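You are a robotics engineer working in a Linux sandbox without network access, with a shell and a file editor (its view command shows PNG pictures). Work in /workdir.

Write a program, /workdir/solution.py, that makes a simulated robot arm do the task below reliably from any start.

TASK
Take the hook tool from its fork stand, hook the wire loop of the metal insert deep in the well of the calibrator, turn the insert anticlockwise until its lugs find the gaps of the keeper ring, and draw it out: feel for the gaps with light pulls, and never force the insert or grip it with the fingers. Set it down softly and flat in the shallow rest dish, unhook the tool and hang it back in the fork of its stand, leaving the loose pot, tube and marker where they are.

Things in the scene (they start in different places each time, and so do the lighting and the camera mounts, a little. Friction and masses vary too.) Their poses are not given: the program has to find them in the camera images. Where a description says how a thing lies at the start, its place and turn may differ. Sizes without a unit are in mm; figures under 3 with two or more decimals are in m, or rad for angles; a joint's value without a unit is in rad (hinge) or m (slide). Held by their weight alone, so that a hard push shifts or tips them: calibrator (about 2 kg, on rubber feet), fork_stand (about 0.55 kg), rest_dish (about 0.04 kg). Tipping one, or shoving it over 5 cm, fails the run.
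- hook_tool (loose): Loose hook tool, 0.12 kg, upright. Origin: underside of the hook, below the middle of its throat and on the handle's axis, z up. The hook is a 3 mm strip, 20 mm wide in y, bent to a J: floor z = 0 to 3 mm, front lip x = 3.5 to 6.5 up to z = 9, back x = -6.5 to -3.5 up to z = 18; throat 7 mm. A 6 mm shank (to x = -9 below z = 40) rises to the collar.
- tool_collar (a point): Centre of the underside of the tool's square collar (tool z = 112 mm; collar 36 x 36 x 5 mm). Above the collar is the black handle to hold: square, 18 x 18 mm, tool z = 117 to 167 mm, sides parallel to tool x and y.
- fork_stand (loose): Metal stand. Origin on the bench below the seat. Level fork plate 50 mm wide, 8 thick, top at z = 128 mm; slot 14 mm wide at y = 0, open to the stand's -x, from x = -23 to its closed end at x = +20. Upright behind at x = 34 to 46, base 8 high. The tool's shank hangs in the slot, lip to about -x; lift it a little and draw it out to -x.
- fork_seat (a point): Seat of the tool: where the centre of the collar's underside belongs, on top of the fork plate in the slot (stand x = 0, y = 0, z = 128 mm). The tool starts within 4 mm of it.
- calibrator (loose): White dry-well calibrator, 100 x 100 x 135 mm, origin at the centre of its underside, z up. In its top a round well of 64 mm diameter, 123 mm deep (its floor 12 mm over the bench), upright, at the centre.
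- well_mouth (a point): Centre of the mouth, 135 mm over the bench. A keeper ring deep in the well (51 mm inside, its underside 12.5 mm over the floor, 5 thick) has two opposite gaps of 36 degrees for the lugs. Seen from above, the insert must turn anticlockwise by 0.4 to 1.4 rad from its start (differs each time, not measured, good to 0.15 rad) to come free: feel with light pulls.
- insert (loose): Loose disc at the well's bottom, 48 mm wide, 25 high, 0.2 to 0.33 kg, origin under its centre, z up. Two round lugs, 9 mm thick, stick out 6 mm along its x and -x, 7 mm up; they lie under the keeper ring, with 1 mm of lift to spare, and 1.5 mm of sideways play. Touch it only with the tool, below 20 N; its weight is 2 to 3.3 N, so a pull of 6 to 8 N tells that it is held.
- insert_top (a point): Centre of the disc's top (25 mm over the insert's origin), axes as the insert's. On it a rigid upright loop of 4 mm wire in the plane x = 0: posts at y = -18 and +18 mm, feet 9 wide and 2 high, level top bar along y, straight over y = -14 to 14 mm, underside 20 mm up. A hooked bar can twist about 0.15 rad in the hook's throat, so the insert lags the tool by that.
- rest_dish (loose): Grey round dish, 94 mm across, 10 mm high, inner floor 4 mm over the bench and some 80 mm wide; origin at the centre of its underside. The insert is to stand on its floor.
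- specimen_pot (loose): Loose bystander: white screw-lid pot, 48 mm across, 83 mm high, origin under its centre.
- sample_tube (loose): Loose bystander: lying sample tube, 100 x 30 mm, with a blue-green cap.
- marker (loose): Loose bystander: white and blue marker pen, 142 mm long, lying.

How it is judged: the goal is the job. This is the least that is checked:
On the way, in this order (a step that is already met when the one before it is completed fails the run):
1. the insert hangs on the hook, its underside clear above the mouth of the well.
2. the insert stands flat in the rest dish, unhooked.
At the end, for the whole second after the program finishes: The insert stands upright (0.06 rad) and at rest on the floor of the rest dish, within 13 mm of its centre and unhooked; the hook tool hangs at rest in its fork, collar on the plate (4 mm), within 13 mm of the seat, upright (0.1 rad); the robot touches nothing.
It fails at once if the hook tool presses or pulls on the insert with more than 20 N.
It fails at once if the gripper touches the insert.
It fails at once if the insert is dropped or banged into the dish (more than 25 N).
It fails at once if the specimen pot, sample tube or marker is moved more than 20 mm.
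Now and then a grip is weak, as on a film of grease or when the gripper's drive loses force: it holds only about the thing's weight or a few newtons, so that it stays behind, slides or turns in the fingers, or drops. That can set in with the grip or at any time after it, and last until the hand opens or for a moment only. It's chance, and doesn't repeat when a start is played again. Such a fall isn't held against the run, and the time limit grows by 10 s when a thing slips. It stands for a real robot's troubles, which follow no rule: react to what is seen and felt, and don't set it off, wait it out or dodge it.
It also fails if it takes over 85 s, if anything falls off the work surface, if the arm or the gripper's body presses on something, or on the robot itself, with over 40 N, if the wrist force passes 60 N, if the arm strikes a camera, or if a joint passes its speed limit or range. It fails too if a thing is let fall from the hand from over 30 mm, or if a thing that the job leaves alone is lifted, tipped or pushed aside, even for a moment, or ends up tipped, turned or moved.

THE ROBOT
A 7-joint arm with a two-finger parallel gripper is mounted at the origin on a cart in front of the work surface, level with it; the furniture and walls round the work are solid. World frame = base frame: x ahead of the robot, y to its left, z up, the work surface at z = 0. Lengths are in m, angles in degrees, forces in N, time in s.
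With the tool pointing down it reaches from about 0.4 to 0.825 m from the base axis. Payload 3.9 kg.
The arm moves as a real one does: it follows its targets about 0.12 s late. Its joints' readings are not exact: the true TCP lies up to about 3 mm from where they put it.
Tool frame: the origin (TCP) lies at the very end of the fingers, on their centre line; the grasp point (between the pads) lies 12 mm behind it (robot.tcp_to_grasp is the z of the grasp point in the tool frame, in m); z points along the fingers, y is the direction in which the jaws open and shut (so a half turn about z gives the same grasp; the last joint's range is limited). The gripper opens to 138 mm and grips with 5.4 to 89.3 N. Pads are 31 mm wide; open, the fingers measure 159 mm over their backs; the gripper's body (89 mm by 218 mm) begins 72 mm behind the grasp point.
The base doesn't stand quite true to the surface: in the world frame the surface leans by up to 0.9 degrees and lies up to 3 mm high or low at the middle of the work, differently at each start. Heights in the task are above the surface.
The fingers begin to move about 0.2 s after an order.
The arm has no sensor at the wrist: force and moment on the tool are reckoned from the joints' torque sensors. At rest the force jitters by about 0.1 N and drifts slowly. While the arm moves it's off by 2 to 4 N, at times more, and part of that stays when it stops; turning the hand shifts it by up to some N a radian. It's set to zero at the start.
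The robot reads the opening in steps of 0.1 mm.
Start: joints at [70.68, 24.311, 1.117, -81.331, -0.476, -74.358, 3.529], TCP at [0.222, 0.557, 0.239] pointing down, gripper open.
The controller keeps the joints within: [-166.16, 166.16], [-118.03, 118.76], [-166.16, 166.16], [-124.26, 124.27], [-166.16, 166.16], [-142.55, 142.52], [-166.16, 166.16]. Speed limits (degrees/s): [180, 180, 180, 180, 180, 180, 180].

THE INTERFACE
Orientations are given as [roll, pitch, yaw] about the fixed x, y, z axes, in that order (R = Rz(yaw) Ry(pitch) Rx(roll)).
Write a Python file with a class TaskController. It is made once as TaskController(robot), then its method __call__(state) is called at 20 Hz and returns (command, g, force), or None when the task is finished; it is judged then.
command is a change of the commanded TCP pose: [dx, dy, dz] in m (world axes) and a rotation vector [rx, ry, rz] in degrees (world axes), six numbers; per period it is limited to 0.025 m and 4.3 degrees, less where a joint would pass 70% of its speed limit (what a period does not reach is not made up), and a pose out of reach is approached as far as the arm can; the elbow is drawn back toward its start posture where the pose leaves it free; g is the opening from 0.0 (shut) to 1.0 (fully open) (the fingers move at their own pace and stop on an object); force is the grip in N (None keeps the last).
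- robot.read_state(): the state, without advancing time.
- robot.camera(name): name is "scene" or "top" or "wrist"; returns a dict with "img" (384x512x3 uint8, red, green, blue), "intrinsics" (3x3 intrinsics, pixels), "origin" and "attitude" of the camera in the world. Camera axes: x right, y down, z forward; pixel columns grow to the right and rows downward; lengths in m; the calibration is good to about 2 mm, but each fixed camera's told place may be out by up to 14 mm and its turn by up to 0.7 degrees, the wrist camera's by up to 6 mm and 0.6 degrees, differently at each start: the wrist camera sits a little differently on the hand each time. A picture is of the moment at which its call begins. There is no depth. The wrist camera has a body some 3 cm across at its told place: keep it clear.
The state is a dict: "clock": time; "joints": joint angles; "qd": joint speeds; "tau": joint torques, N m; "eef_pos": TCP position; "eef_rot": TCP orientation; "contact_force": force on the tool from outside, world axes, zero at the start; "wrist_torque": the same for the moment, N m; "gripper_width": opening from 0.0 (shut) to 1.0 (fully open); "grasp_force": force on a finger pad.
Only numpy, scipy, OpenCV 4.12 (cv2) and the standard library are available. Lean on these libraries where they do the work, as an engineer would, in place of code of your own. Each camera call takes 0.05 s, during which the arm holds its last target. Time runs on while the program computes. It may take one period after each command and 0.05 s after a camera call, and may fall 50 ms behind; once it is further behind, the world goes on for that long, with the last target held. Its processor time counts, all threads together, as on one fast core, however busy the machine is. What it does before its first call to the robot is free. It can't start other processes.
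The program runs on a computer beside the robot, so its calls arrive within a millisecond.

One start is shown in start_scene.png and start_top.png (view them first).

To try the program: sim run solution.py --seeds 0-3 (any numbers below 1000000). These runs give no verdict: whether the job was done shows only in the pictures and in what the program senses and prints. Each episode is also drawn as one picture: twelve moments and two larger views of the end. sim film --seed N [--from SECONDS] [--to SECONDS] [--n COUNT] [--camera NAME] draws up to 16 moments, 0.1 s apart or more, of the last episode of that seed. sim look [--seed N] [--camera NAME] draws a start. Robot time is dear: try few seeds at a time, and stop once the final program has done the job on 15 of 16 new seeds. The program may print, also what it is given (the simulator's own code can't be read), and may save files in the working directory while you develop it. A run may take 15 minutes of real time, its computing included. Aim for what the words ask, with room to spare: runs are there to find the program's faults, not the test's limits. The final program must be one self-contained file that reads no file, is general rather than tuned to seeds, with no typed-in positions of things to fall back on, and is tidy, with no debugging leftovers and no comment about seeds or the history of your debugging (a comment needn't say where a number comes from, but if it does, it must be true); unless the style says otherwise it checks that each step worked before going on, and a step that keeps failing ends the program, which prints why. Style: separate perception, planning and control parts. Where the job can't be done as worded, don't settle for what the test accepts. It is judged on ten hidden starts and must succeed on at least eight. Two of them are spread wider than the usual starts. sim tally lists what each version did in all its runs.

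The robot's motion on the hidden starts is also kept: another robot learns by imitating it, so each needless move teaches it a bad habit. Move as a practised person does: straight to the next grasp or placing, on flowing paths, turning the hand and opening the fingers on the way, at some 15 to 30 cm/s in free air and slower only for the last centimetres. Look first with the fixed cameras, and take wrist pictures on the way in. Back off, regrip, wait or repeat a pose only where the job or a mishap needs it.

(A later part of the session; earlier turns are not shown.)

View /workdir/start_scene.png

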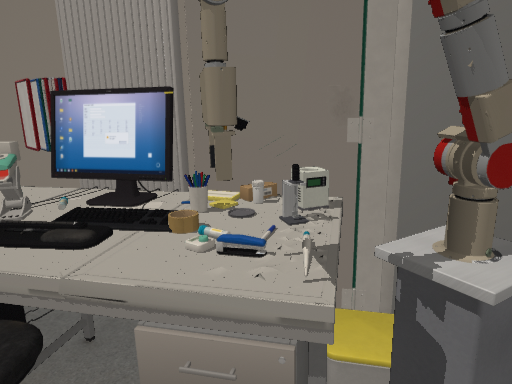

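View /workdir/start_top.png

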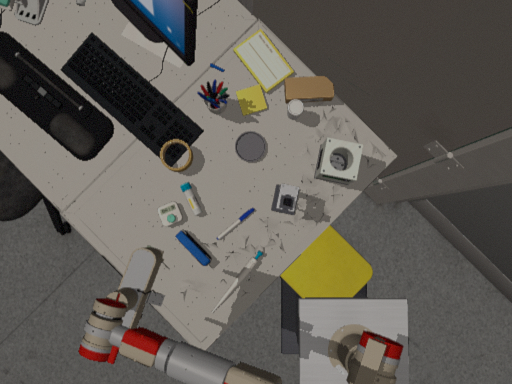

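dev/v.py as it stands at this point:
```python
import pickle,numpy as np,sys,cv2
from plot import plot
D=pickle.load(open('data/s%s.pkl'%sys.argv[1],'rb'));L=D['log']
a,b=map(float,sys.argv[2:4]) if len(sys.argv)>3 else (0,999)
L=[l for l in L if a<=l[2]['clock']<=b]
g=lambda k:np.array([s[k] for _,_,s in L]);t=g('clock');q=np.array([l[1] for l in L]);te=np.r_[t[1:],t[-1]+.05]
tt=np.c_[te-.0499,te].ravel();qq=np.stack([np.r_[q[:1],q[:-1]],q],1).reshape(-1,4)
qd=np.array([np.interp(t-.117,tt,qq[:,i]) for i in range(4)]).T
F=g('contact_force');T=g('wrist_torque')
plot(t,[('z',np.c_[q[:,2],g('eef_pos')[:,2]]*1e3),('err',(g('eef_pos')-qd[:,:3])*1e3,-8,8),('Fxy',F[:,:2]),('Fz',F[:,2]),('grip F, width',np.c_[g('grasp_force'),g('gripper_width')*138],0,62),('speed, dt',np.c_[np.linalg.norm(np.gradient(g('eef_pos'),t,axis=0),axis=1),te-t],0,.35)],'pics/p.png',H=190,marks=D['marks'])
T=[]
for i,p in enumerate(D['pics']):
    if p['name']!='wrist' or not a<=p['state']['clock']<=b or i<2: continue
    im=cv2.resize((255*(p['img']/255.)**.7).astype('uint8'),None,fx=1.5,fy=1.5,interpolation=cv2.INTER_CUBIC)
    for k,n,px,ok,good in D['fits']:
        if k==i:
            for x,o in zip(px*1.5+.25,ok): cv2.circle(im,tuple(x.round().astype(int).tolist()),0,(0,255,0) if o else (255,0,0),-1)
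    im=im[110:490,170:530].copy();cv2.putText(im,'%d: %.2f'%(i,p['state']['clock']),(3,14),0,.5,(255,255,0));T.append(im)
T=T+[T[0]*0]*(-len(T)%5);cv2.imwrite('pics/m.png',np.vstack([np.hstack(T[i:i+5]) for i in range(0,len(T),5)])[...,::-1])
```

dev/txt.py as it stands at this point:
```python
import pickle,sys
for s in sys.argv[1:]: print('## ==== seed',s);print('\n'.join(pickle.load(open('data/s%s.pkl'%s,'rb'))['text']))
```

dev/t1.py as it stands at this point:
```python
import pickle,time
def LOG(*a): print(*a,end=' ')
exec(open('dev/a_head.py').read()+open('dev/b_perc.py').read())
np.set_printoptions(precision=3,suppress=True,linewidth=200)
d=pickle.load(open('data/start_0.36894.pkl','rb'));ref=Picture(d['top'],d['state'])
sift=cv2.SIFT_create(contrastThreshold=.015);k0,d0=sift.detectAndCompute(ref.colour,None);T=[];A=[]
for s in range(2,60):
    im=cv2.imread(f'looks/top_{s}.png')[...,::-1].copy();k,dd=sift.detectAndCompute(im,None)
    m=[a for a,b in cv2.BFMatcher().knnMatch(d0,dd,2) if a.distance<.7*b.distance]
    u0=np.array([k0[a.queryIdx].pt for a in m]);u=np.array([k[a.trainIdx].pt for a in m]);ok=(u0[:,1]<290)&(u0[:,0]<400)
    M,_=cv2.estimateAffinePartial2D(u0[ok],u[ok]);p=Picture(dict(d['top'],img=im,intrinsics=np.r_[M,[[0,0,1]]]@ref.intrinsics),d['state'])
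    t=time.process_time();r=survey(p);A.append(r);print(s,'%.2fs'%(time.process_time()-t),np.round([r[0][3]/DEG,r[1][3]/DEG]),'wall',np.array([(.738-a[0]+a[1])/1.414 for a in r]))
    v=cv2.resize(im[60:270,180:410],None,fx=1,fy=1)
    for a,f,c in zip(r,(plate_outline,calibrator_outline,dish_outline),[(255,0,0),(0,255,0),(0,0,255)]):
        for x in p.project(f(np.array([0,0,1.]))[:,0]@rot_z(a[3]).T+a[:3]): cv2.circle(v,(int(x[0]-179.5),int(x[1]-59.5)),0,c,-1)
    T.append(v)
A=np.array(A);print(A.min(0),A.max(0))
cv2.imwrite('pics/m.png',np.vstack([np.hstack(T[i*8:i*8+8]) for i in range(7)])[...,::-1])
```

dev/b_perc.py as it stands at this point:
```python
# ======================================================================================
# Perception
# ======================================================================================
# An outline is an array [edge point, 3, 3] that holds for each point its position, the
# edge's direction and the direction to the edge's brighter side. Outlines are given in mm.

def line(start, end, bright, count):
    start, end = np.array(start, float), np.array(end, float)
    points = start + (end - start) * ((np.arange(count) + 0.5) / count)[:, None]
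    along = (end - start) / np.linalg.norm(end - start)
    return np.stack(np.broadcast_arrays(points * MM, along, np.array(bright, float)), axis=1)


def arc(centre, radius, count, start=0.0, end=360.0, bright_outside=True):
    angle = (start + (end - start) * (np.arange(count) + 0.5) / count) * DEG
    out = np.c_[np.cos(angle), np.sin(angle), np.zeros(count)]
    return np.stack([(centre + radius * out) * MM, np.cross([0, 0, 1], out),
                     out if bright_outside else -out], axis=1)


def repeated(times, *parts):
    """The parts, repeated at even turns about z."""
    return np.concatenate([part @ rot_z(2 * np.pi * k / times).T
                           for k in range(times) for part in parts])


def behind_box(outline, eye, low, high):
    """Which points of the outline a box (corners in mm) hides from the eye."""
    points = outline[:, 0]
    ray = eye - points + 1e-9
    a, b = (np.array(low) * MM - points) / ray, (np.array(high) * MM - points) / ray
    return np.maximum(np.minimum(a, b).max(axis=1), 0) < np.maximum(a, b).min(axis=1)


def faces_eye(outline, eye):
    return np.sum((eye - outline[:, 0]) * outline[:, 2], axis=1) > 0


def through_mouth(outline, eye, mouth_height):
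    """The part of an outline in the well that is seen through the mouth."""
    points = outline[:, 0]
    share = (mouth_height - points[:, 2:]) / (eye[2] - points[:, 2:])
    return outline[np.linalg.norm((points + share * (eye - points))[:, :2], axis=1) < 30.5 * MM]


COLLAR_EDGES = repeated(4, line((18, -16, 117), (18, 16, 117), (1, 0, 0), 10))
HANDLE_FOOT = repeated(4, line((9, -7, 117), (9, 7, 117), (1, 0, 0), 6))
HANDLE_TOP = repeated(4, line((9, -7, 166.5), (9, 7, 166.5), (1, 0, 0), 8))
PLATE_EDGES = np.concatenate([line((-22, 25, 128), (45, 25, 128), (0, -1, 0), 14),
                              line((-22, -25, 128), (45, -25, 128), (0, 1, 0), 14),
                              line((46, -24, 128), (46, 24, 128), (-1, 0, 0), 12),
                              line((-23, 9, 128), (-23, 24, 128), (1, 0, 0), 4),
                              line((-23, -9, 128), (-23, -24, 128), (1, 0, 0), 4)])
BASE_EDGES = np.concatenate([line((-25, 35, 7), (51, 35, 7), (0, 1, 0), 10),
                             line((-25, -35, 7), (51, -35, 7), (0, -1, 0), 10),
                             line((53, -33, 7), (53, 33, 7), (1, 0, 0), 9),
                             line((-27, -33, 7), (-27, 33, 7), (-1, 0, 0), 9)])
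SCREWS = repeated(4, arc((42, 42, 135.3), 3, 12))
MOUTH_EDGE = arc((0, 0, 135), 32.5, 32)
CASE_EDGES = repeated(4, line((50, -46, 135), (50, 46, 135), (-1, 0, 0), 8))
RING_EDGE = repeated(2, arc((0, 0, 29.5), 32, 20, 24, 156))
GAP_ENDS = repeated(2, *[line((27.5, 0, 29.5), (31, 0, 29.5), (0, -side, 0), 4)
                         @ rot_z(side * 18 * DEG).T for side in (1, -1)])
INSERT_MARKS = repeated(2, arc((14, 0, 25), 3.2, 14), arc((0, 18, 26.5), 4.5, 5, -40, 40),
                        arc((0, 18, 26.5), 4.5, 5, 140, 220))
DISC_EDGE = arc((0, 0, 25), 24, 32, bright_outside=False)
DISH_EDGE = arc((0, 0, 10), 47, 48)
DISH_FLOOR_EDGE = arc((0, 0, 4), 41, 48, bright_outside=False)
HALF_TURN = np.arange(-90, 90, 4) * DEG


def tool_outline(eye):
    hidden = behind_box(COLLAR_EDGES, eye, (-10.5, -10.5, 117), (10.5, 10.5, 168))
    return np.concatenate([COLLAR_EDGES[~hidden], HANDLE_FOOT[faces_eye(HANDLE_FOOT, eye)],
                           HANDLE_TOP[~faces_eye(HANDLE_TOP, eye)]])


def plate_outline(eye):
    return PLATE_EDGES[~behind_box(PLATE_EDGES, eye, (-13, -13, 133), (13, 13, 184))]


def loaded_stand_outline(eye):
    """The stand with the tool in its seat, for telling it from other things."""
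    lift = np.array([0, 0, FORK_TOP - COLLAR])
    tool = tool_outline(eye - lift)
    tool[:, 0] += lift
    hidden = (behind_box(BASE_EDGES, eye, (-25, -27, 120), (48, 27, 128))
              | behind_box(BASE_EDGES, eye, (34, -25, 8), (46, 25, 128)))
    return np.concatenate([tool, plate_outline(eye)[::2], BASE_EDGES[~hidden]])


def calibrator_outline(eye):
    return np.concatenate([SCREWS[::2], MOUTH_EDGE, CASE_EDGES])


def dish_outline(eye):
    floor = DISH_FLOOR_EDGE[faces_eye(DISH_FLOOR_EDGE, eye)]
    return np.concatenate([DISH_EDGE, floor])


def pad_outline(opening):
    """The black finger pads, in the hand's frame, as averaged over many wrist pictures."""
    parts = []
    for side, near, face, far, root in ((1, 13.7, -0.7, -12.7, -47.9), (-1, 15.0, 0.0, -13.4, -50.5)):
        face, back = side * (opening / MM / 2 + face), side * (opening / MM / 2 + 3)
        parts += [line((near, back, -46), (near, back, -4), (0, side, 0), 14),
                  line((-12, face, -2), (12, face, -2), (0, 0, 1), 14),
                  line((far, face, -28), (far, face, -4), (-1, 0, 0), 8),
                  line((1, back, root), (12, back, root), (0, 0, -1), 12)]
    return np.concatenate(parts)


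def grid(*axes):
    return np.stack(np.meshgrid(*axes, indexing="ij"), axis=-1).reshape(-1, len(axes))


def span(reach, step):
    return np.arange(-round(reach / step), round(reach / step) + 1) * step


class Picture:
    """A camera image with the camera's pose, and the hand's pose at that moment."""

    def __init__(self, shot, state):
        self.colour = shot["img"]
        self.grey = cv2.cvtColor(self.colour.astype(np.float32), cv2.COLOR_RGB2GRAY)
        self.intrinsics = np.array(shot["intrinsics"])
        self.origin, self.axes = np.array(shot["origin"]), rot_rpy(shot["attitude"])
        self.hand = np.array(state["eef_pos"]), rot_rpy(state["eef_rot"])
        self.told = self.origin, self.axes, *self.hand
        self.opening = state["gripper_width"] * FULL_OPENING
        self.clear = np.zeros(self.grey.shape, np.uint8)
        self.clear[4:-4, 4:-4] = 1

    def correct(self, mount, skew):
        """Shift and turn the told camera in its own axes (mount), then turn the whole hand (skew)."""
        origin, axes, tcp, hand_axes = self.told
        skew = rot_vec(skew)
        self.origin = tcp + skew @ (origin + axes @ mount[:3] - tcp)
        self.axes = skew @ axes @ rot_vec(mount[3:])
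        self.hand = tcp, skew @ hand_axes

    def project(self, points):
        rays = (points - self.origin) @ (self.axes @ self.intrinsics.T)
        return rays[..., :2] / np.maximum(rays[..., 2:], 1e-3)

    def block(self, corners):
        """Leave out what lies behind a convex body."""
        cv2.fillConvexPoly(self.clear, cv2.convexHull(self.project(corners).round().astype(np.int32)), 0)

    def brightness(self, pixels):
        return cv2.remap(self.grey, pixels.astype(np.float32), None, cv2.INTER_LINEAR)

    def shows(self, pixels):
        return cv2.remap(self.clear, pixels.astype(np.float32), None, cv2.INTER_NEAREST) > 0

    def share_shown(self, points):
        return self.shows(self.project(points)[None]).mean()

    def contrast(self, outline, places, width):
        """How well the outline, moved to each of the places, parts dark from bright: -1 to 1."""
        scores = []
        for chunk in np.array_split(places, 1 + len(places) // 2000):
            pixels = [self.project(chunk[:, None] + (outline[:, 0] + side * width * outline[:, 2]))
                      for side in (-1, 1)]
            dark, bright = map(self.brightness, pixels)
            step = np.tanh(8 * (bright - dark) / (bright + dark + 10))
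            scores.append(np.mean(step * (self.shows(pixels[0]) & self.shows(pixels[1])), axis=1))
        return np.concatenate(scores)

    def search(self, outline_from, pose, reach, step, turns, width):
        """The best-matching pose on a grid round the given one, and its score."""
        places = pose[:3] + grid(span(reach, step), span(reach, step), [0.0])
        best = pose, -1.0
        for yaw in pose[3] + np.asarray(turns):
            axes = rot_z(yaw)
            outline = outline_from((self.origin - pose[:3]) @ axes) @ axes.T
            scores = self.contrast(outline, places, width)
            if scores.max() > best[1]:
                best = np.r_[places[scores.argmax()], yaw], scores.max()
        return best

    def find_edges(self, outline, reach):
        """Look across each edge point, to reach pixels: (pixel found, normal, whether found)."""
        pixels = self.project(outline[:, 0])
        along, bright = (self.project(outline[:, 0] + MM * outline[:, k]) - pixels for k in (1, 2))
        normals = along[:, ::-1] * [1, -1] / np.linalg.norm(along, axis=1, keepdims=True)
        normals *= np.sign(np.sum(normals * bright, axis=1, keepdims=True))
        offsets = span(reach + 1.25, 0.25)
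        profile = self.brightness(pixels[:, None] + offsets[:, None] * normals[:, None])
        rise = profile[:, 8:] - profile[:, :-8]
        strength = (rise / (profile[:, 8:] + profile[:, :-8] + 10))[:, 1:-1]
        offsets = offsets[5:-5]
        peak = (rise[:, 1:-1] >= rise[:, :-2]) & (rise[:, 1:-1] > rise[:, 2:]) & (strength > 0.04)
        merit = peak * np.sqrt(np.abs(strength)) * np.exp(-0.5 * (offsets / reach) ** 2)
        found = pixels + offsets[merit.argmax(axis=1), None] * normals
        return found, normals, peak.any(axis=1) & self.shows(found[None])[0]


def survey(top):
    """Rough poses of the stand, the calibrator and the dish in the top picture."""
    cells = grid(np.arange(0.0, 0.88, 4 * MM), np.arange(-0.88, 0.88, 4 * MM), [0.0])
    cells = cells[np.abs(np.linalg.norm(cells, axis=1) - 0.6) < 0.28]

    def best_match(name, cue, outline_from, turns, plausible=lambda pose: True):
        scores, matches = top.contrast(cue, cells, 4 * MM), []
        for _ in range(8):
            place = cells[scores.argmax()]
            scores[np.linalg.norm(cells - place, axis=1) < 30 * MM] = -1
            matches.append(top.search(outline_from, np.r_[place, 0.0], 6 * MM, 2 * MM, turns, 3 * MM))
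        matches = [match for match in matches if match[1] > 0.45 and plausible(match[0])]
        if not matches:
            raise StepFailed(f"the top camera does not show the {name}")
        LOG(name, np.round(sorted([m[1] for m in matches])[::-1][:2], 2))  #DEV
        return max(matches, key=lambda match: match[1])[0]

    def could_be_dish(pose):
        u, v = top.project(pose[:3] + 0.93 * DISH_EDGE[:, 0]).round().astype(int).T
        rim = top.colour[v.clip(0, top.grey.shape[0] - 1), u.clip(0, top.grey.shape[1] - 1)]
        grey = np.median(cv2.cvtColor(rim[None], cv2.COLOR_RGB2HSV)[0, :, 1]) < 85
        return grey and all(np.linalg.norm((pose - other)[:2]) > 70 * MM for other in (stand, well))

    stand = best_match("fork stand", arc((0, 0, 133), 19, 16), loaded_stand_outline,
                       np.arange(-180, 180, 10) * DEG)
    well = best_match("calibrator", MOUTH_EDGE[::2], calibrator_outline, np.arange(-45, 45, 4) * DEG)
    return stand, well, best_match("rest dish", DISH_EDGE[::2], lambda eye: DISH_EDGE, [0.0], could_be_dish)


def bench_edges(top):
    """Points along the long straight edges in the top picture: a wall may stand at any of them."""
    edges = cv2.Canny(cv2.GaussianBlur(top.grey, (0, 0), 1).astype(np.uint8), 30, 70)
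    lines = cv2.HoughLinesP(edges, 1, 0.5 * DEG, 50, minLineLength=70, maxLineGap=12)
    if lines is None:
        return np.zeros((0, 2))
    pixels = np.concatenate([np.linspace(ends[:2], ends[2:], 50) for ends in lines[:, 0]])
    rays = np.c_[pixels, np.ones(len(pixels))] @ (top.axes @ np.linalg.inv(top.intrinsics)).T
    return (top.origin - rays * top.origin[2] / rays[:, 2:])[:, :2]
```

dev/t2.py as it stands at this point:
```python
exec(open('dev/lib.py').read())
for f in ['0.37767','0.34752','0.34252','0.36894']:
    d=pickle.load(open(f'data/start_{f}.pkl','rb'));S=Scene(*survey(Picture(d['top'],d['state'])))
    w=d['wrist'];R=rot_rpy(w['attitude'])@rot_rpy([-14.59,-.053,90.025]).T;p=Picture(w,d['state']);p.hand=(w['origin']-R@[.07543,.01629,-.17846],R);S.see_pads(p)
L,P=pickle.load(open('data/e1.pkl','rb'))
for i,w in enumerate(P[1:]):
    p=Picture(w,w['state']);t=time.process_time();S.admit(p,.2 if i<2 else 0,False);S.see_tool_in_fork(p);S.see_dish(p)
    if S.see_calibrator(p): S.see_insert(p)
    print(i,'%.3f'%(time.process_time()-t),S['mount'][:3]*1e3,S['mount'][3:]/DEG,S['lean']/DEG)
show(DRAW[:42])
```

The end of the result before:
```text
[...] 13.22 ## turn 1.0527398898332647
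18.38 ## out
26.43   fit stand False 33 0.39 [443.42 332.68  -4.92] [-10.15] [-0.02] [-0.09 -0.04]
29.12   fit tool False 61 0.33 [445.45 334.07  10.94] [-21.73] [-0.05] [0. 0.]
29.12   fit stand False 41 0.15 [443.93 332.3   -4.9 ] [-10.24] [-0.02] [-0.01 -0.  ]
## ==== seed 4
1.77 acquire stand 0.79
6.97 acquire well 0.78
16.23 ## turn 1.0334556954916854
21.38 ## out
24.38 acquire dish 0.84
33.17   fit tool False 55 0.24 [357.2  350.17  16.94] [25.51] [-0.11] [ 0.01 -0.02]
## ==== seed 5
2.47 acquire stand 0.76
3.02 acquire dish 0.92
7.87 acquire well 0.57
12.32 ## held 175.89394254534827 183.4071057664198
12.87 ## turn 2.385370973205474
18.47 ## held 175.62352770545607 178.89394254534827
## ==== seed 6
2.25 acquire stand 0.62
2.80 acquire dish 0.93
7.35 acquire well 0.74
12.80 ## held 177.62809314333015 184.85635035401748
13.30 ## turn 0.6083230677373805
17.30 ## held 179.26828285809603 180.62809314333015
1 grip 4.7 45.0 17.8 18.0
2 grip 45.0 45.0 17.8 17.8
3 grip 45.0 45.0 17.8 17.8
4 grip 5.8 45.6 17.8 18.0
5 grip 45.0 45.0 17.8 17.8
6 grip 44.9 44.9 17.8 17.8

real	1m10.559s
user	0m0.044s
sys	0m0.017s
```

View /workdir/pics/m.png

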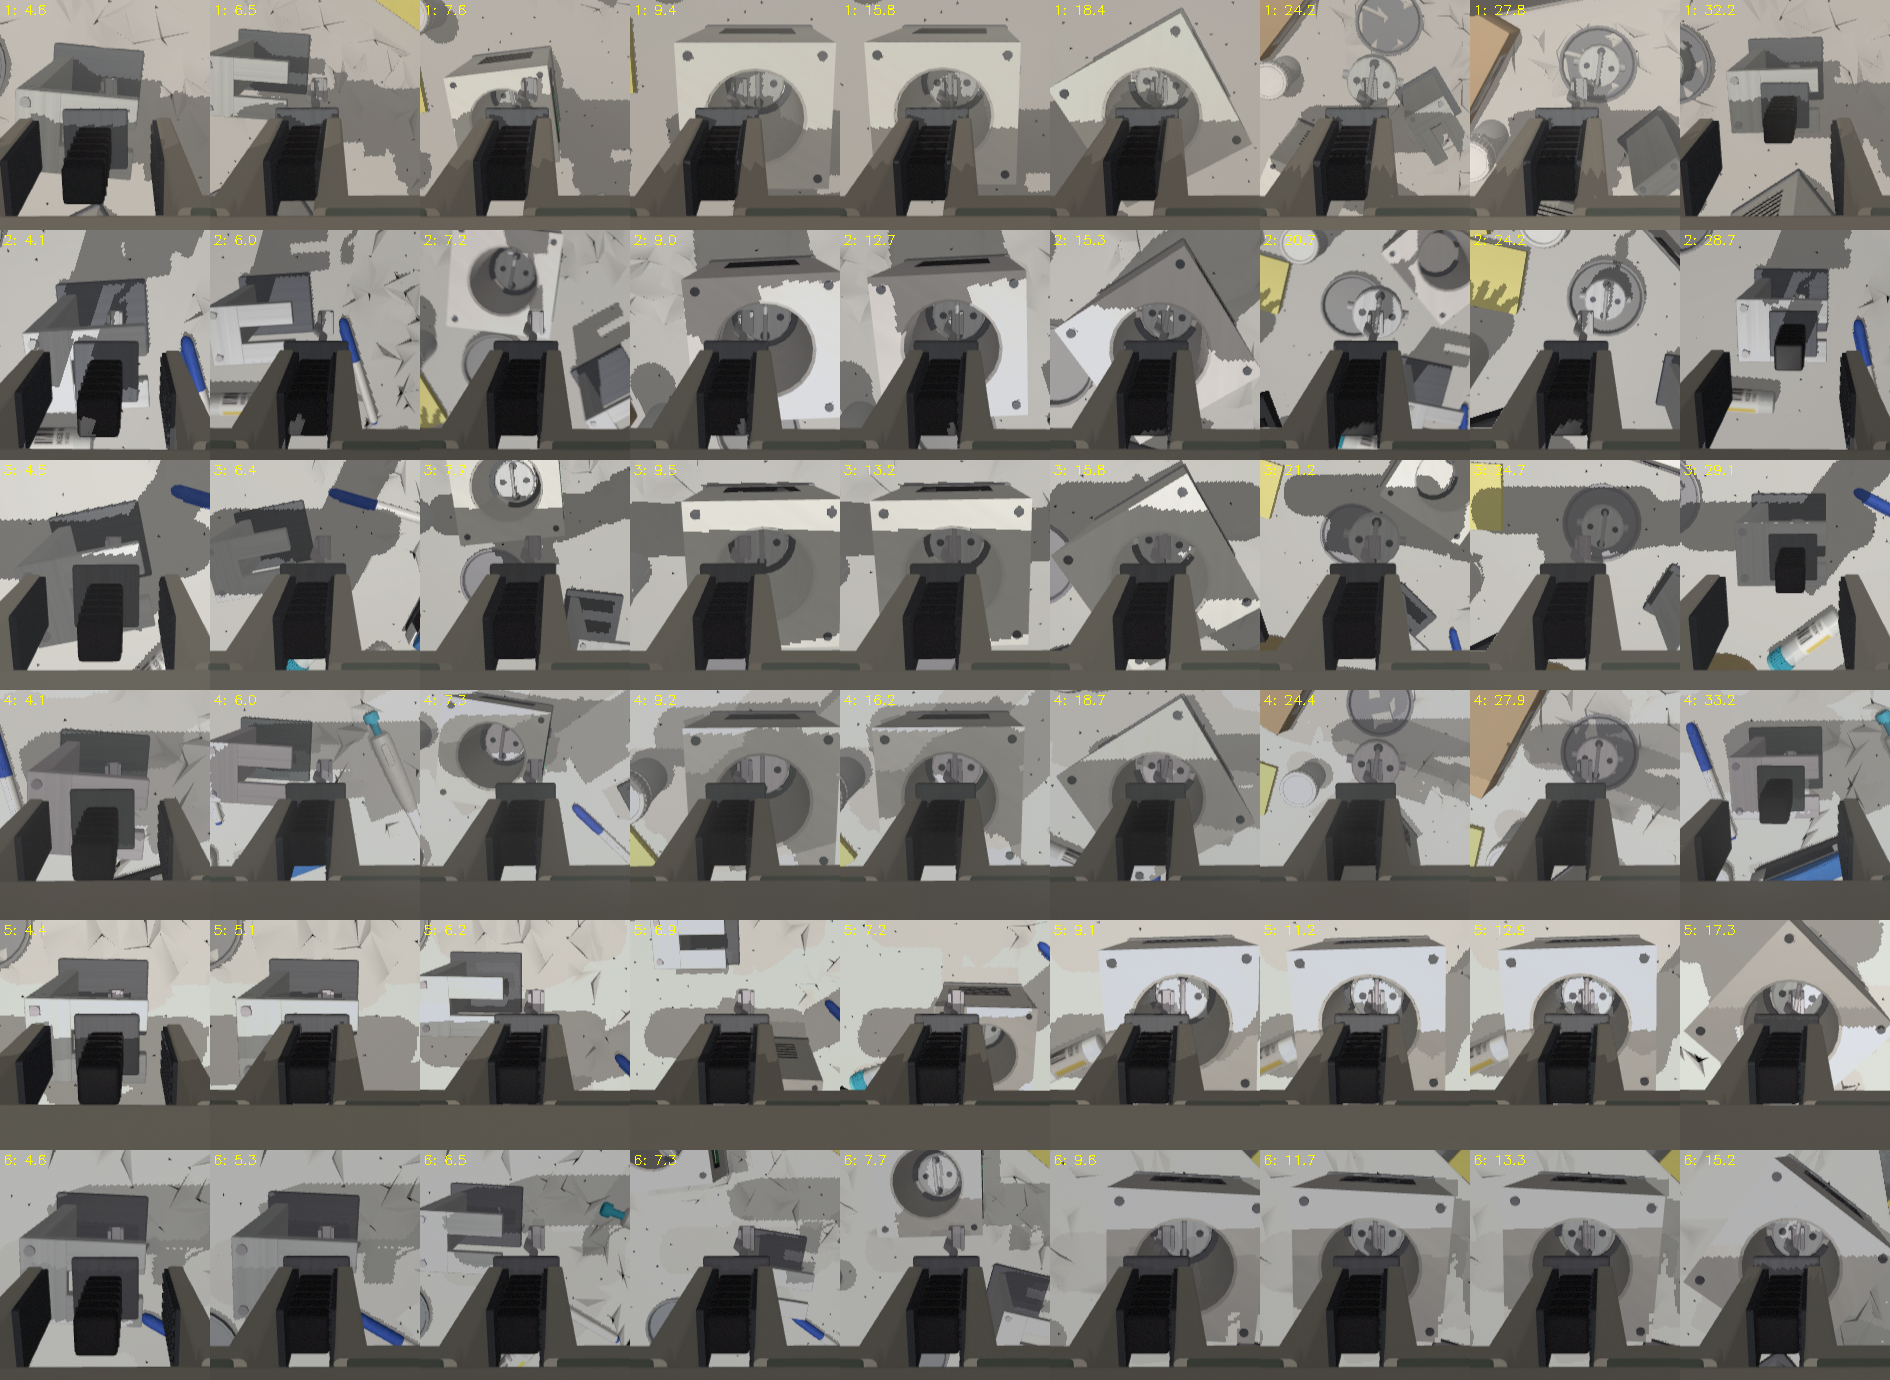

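```bash
cd /workdir; export OMP_NUM_THREADS=1; mkdir -p old; for s in 0 1 2 3 4 5 6; do cp data/s$s.pkl old/a$s.pkl; done; python3 dev/v.py 1; cp pics/p.png pics/p1.png; python3 dev/v.py 4; cp pics/p.png pics/p4.png; python3 dev/v.py 6;python3 -c "
import cv2,numpy as np,pickle
cv2.imwrite('pics/p.png',np.vstack([cv2.imread('pics/p%s.png'%k)[r] for k in ('1','4','') for r in (slice(0,190),slice(570,950 if k else 760))]))
T=[]
for s,ks in ((5,(-6,-5,-2,-1)),(6,(-7,-5,-2,-1)),(4,(12,13,14,15))):
  P=pickle.load(open('data/s%d.pkl'%s,'rb'))['pics']
  T.append(np.hstack([cv2.resize((255*(P[k]['img'][125:245,175:295]/255)**.7).astype('uint8'),(450,450),interpolation=cv2.INTER_CUBIC) for k in ks]))
cv2.imwrite('pics/m.png',np.vstack(T)[...,::-1])
"; python3 dev/txt.py 5 6 | grep -v -e stand -e dish
```

View /workdir/pics/p.png

View /workdir/pics/m.png

```text
## ==== seed 5
0.00 calibrator [0.84]
0.00   fit mount True 96 0.96 [-2.3   4.83 -1.32] [ 0.    0.04 -0.21] [0.02] [0. 0.]
2.47   fit tool True 50 0.80 [484.95 177.04  16.61] [-4.43] [-0.13] [0.16 0.  ]
2.92   fit tool True 60 0.90 [485.23 176.49  14.7 ] [-4.63] [-0.18] [-0.03  0.01]
3.47   fit tool True 60 0.78 [486.05 176.54  10.5 ] [-4.68] [0.15] [ 0.02 -0.01]
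4.37 ## close
4.37   fit tool True 49 0.78 [485.7  177.01  10.04] [-4.56] [0.19] [ 0. -0.]
6.22 ## fly
7.57 ## down
7.87 acquire well 0.57
7.87   fit well True 36 1.00 [438.17 368.29  -0.96] [-9.13] [0.04] [ 0.04 -0.01]
7.87 votes ring -62 0.17 0.15
7.87   fit ring True 22 0.50 [437.93 368.52  -0.9 ] [-63.12] [0.01] [-0.01  0.05]
7.87 votes insert -10 0.95 0.27
7.87   fit insert True 46 0.98 [437.43 369.41  11.04] [-11.15] [0.01] [-0.    0.04]
9.07   fit well True 24 1.00 [438.11 368.03  -0.58] [-9.05] [0.23] [-0.01  0.  ]
9.07 votes ring -62 0.27 0.25
9.07 votes insert -10 1.24 0.42
9.07 ## in
11.22 ## pull
12.32 ## held 175.89394254534827 183.4071057664198
12.87 ## turn 2.385370973205474
17.32 ## pull
18.47 ## held 175.62352770545607 178.89394254534827
## ==== seed 6
0.00 calibrator [0.71]
0.00   fit mount True 96 0.95 [-2.54 -0.93  4.06] [0.15 0.09 0.2 ] [0.04] [0. 0.]
2.25   fit tool True 38 0.71 [403.09 248.11  18.97] [-18.58] [0.04] [-0.01  0.01]
2.70   fit tool True 62 0.95 [403.09 247.47  18.34] [-18.43] [0.06] [-0.05 -0.03]
3.15   fit tool True 60 0.82 [403.71 246.86  15.85] [-18.39] [0.2] [-0.03  0.01]
3.70   fit tool True 60 0.90 [403.72 247.05  15.59] [-18.35] [0.27] [-0.02 -0.02]
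4.60 ## close
4.60   fit tool True 57 0.79 [403.12 246.22  16.45] [-18.41] [0.24] [-0.01 -0.  ]
6.45 ## fly
7.35 acquire well 0.74
7.35   fit well True 48 1.00 [496.11  67.14   0.4 ] [-5.45] [0.17] [0.03 0.01]
7.35 votes ring 26 0.35 0.23
7.35   fit ring True 24 0.92 [496.9   66.14   0.95] [23.53] [0.16] [ 0.16 -0.19]
7.35 votes insert -6 0.58 0.39
7.35   fit insert True 29 0.86 [497.48  65.8   12.92] [-3.5] [0.15] [ 0.16 -0.18]
7.70   fit well True 48 1.00 [496.9   66.52   0.89] [-5.51] [0.04] [ 0.21 -0.09]
7.70 votes ring 26 0.82 0.53
7.70   fit ring True 33 0.82 [496.94  67.19   0.8 ] [23.82] [0.02] [ 0.1  -0.09]
7.70 votes insert -2 1.54 0.49
7.70   fit insert True 48 0.98 [497.54  66.7   12.82] [-2.47] [0.06] [ 0.08 -0.11]
8.05 ## down
8.35   fit well True 36 1.00 [497.06  67.68   1.  ] [-5.47] [-0.06] [ 0.06 -0.01]
8.35 votes ring 26 1.1 0.74
8.35   fit ring True 19 0.89 [496.96  67.74   0.95] [23.87] [-0.07] [0.06 0.  ]
8.35 votes insert -2 2.37 0.71
8.35   fit insert True 40 1.00 [497.4   67.24  12.9 ] [-2.37] [0.01] [ 0.05 -0.01]
9.55   fit well True 24 1.00 [496.37  67.69   0.88] [-5.46] [0.1] [-0.   -0.01]
9.55 votes ring 26 1.22 0.88
9.55 votes insert -2 2.66 0.86
9.55 ## in
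11.70 ## pull
12.80 ## held 177.62809314333015 184.85635035401748
13.30 ## turn 0.6083230677373805
15.20 ## pull
17.30 ## held 179.26828285809603 180.62809314333015
```

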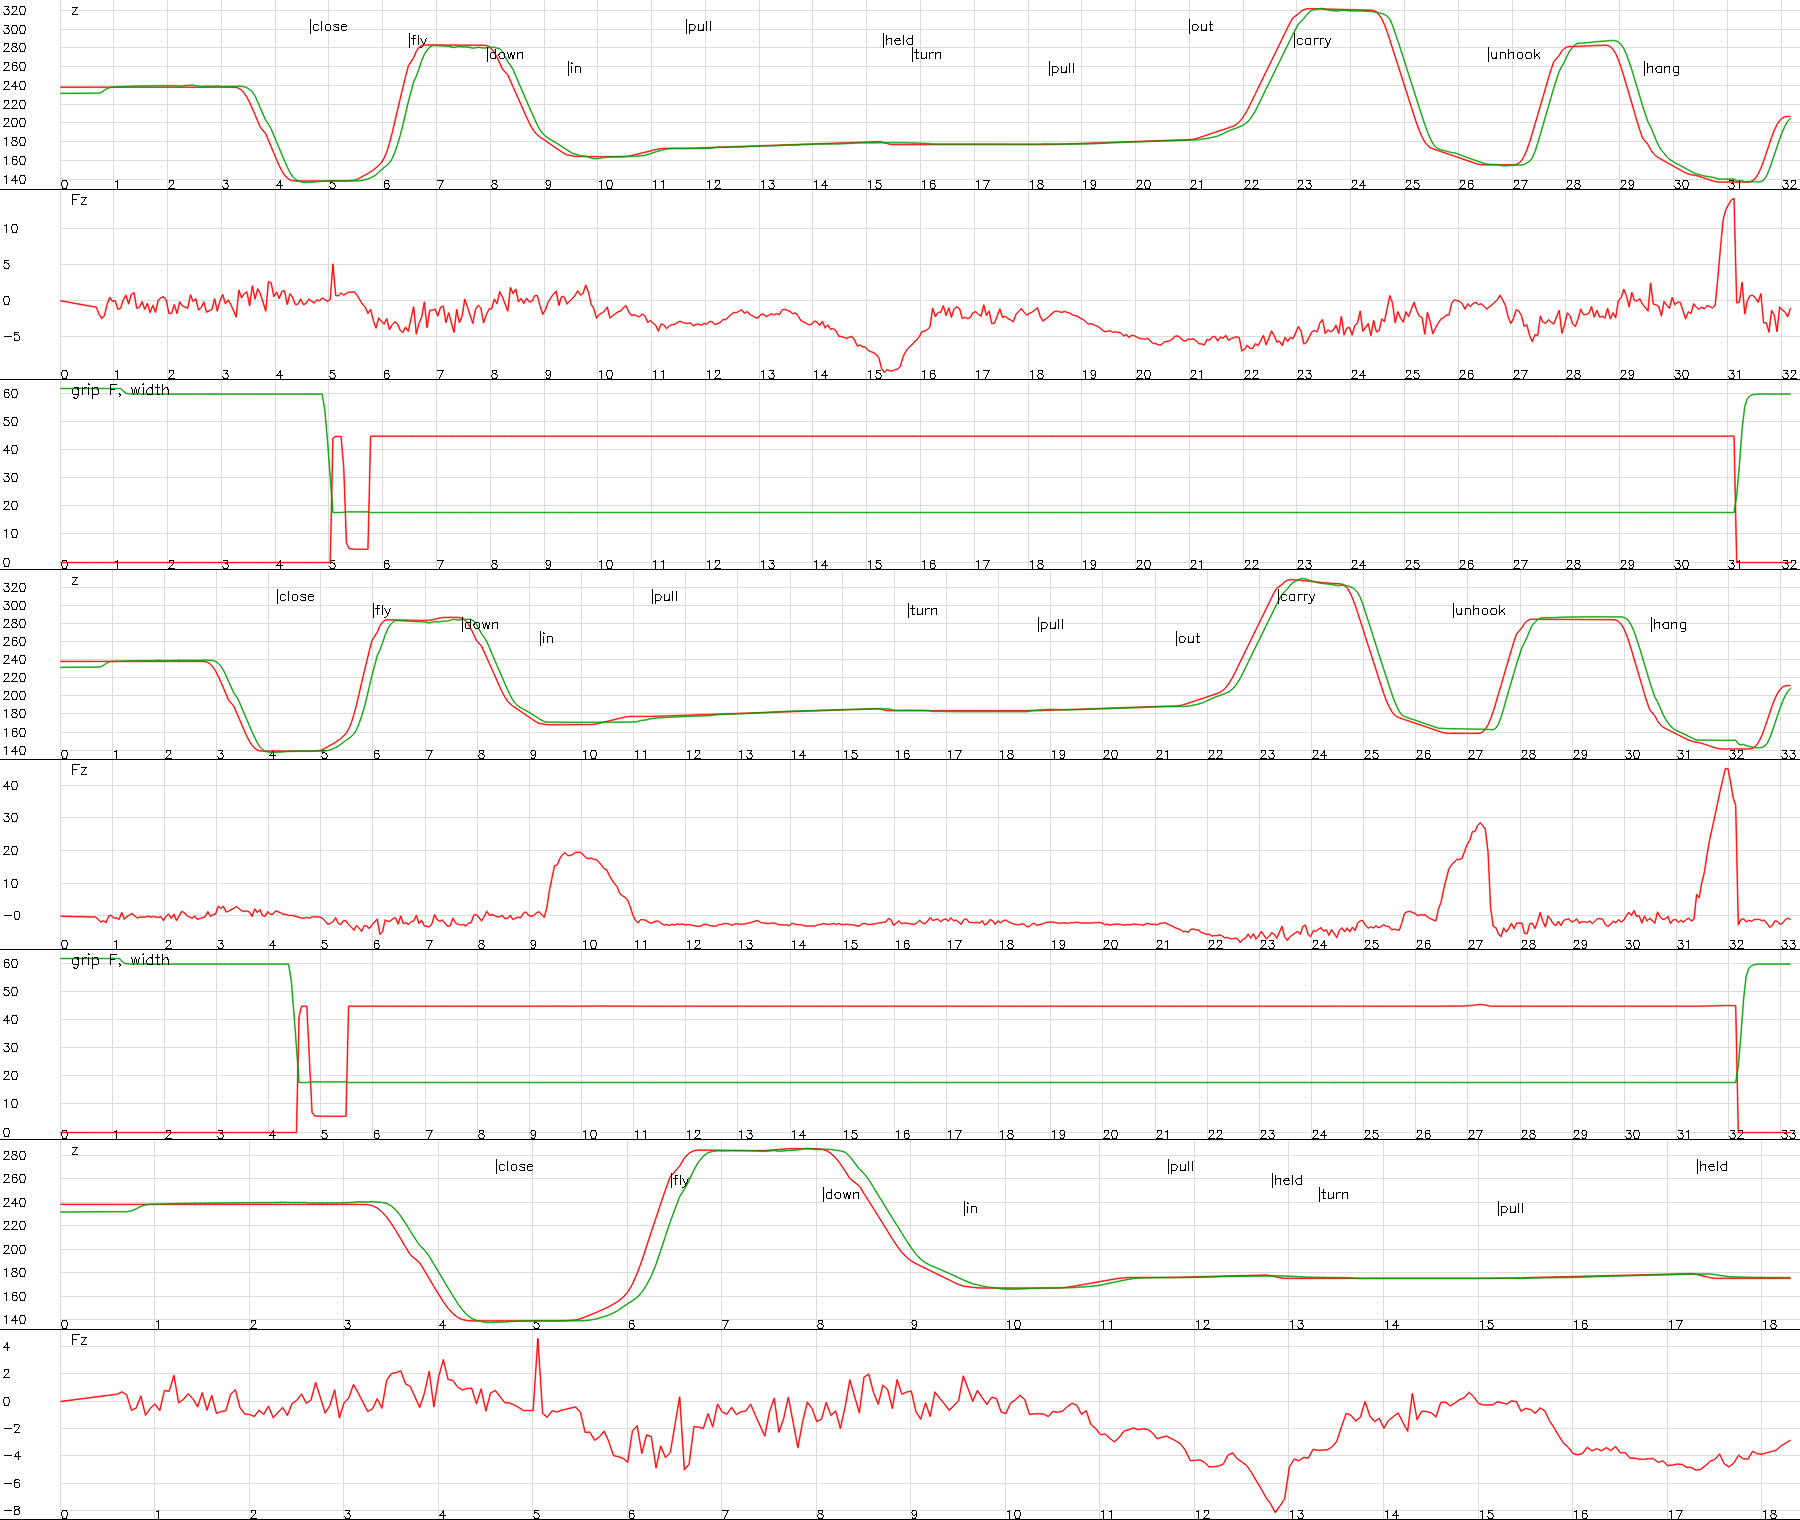

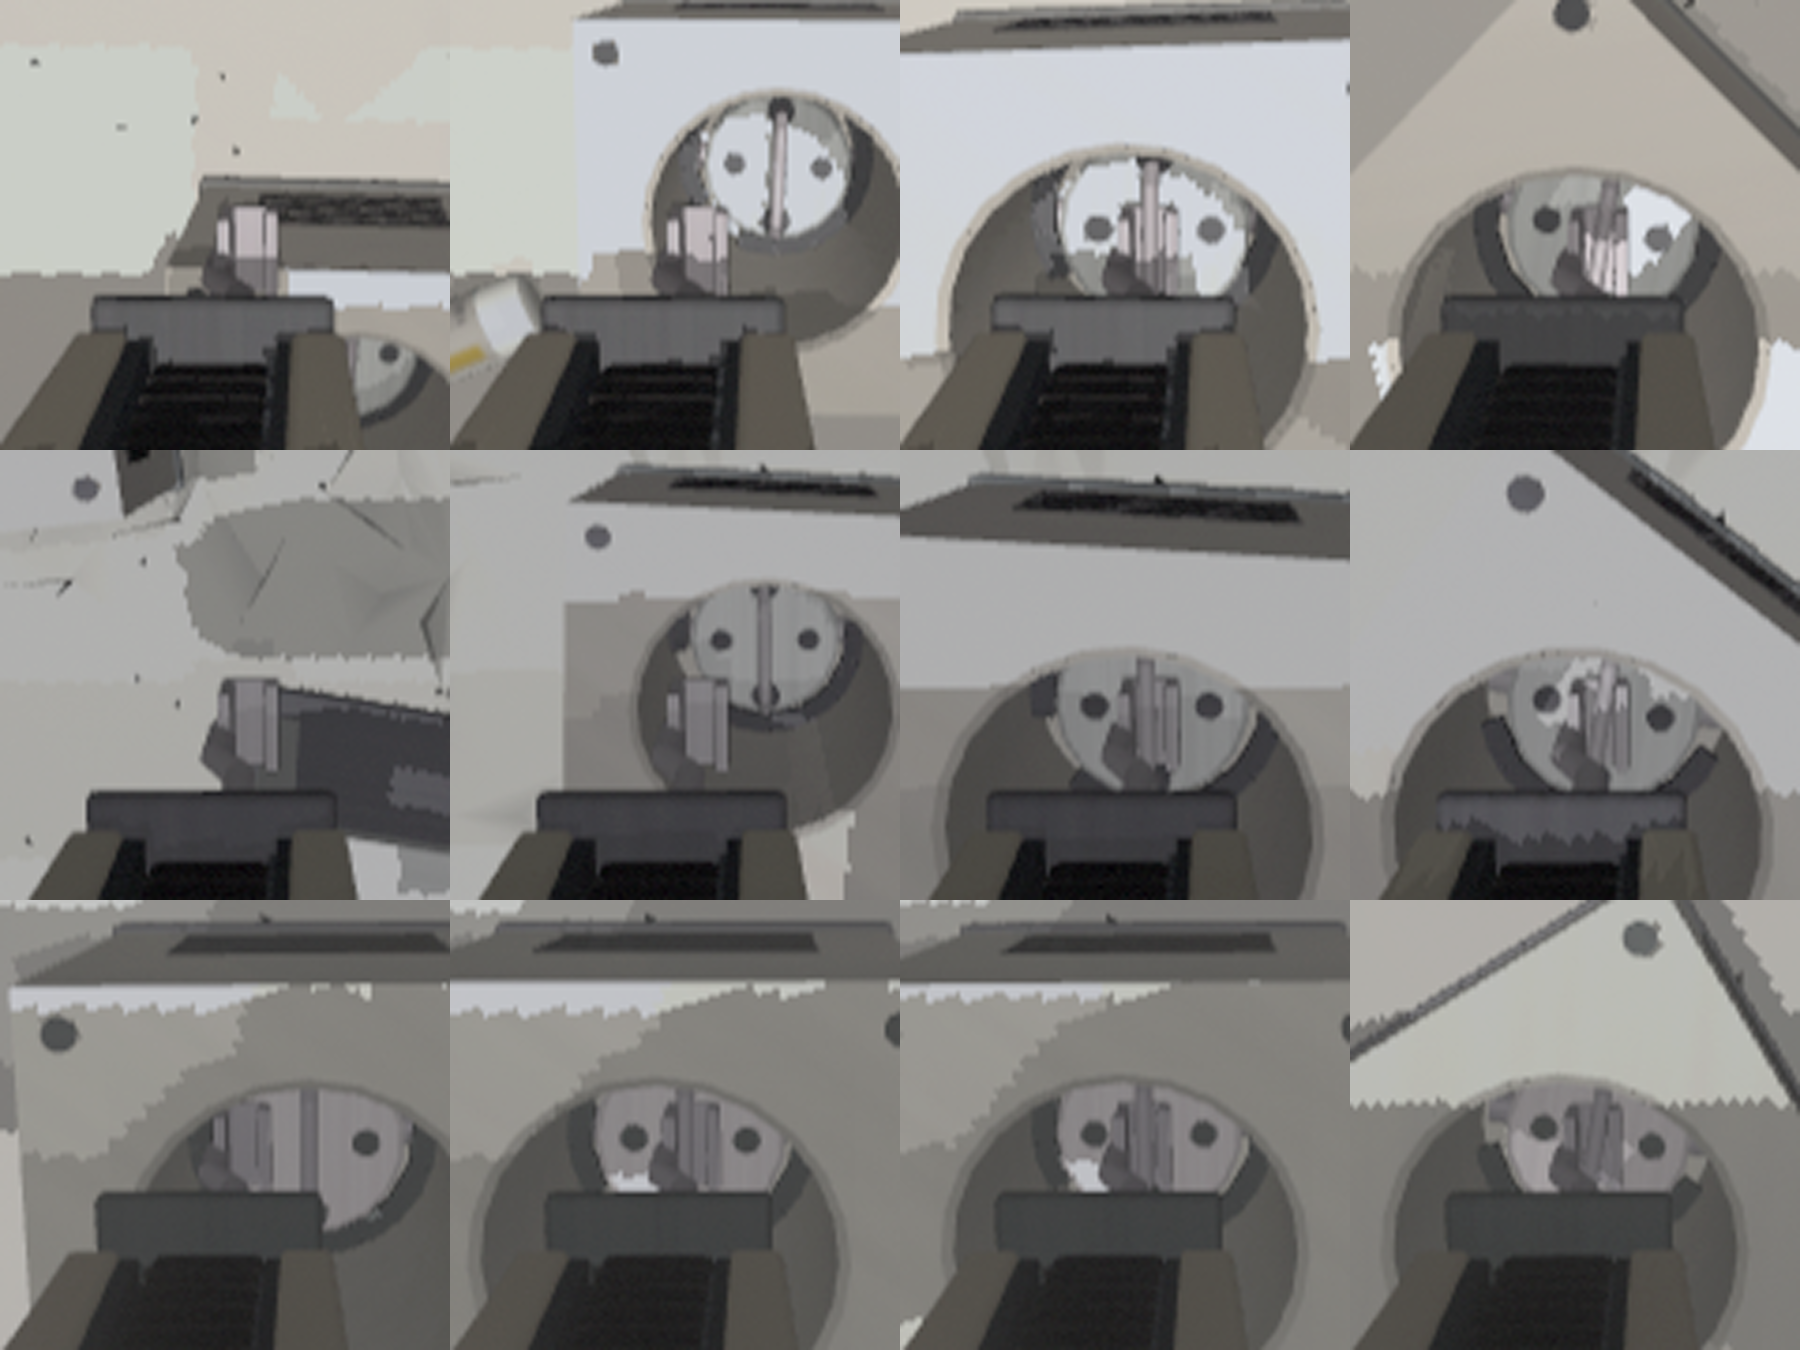

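```bash
cd /workdir; export OMP_NUM_THREADS=1; python3 - <<'E'
s=open('dev/b_perc.py').read()
s=s.replace('''    hidden = behind_box(COLLAR_EDGES, eye, (-10.5, -10.5, 117), (10.5, 10.5, 168))
    return np.concatenate([COLLAR_EDGES[~hidden],''','''    collar = COLLAR_EDGES[~behind_box(COLLAR_EDGES, eye, (-10.5, -10.5, 117), (10.5, 10.5, 168))]
    collar[faces_eye(collar, eye), 0, 2] = COLLAR + 0.3 * MM
    return np.concatenate([collar,''')
open('dev/b_perc.py','w').write(s)
E
cat > dev/t4.py <<'E'
exec(open('dev/lib.py').read())
LOG=lambda *a:0;F0=FIT;res={}
def FIT(s,n,pic,px,f,e,g,v):
    if n=='tool' and pic.hand[0][2]<.16: F0(s,n,pic,px,f,e,g,v)
rows=[]
for sd in range(7):
    D=pickle.load(open(f'old/a{sd}.pkl','rb'));P=D['pics'];mk=dict((m,t) for t,m in D['marks'][::-1]);pic=lambda w:Picture(w,w['state'])
    S=Scene(*survey(pic(P[0])));S.see_pads(pic(P[1]));zs=[];strips=[]
    for w in P[2:]:
        t=w['state']['clock'];p=pic(w)
        if t>mk['turn']+.1: break
        h=p.opening<.02;S.admit(p,np.abs(w['state']['qd'][:4]).max()*.01,h)
        if not h: S.see_tool_in_fork(p);zs.append(S['tool'][2]*1e3);depth=p.hand[0][2]-S['tool'][2]
        if S.fits['tool'] and S.see_calibrator(p):
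            if t<mk['in']+.1:S.see_insert(p)
            o=S['well'][:3];a=np.arange(0,360,1)*DEG;r=np.arange(38,22,-.5)*MM
            X=np.stack(np.broadcast_arrays(r[:,None]*np.cos(a),r[:,None]*np.sin(a),RING_TOP),-1);uv=p.project(X+o);eye=p.origin-o
            vis=(np.linalg.norm((X+(.135-RING_TOP)/(eye[2]-RING_TOP)*(eye-X))[...,:2],axis=-1)<.0315)&p.shows(uv)
            if vis.mean()>.1: strips.append((255*(cv2.remap(p.colour,uv.astype('float32'),None,1)/255)**.6*vis[...,None]).astype('uint8'))
    held=[float(l.split()[3]) for l in D['text'] if 'held' in l]
    print(sd,np.array(zs),'well z %.1f depth %.1f pred %.1f'%(S['well'][2]*1e3,depth*1e3,(S['insert'][2]+.043+depth)*1e3),held[:1],S['ring'][3]/DEG,S['insert'][3]/DEG,S['lean']/DEG)
    rows.append(np.vstack((strips+[strips[0]*0]*7)[:7]+[np.full((6,360,3),255,'uint8')]))
rows.append(rows[0]*0)
im=np.vstack([np.hstack([np.pad(r,((0,0),(0,15),(0,0)),constant_values=255) for r in rows[i:i+4]]) for i in (0,4)])
cv2.imwrite('pics/m.png',np.vstack([im,np.hstack(DRAW[:5])])[...,::-1])
E
python3 dev/t4.py
```

View /workdir/pics/m.png

```text
    fit tool True 58 0.74 rms 0.24 [495.88 195.51  13.51] [5.19] swell [0.09] shake [ 0.04 -0.02]
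0 [16.   13.24 13.24 12.55 14.59] well z 1.0 depth 122.2 pred 178.2 [177.3423656523768] 47.68268336638387 -24.076690168590485 [-0.04  0.38]
    fit tool True 56 0.86 rms 0.24 [510.02  90.29  12.39] [-11.52] swell [-0.03] shake [ 0.02 -0.04]
1 [16.   15.69 13.29 12.61 12.51] well z -2.0 depth 124.5 pred 177.5 [179.3628039541578] 74.00283812223199 17.844693724356944 [-0.45  0.24]
    fit tool False 58 0.50 rms 0.22 [451.42 289.6   10.42] [17.31] swell [0.24] shake [-0.  0.]
2 [ 9.26 10.47 10.76  9.93 10.39] well z -2.8 depth 123.4 pred 175.6 [173.64528221614424] 32.680727542254786 -19.84238240451819 [0.16 0.19]
    fit tool True 58 0.90 rms 0.30 [445.07 334.74   9.51] [-21.64] swell [0.2] shake [ 0.06 -0.02]
3 [13.42  8.94  9.03  9.3  10.15] well z -2.1 depth 121.5 pred 174.4 [173.87434932192158] 53.95520812631003 2.051209354726866 [0.93 0.37]
    fit tool True 49 0.90 rms 0.22 [356.97 351.86  15.89] [25.66] swell [0.18] shake [ 0.04 -0.01]
4 [14.25 14.7  15.12 15.09 16.29] well z 2.2 depth 121.9 pred 179.1 [] 32.52616753809332 -17.321973163686152 [-0.41 -0.13]
    fit tool True 49 0.78 rms 0.21 [485.34 178.77   9.4 ] [-4.63] swell [0.08] shake [ 0.04 -0.  ]
5 [16.   15.58  9.91  8.99  9.76] well z -0.3 depth 122.5 pred 177.2 [175.89394254534827] -1.9789139095843709 -11.194589559363635 [-0.28  0.86]
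    fit tool True 57 0.89 rms 0.22 [403.52 247.99  15.07] [-18.18] swell [0.11] shake [ 0.04 -0.01]
6 [15.71 15.22 14.85 14.97 15.33] well z 1.1 depth 122.9 pred 178.9 [177.62809314333015] 23.38261664484728 -2.6116249455886975 [-0.43  0.3 ]
```

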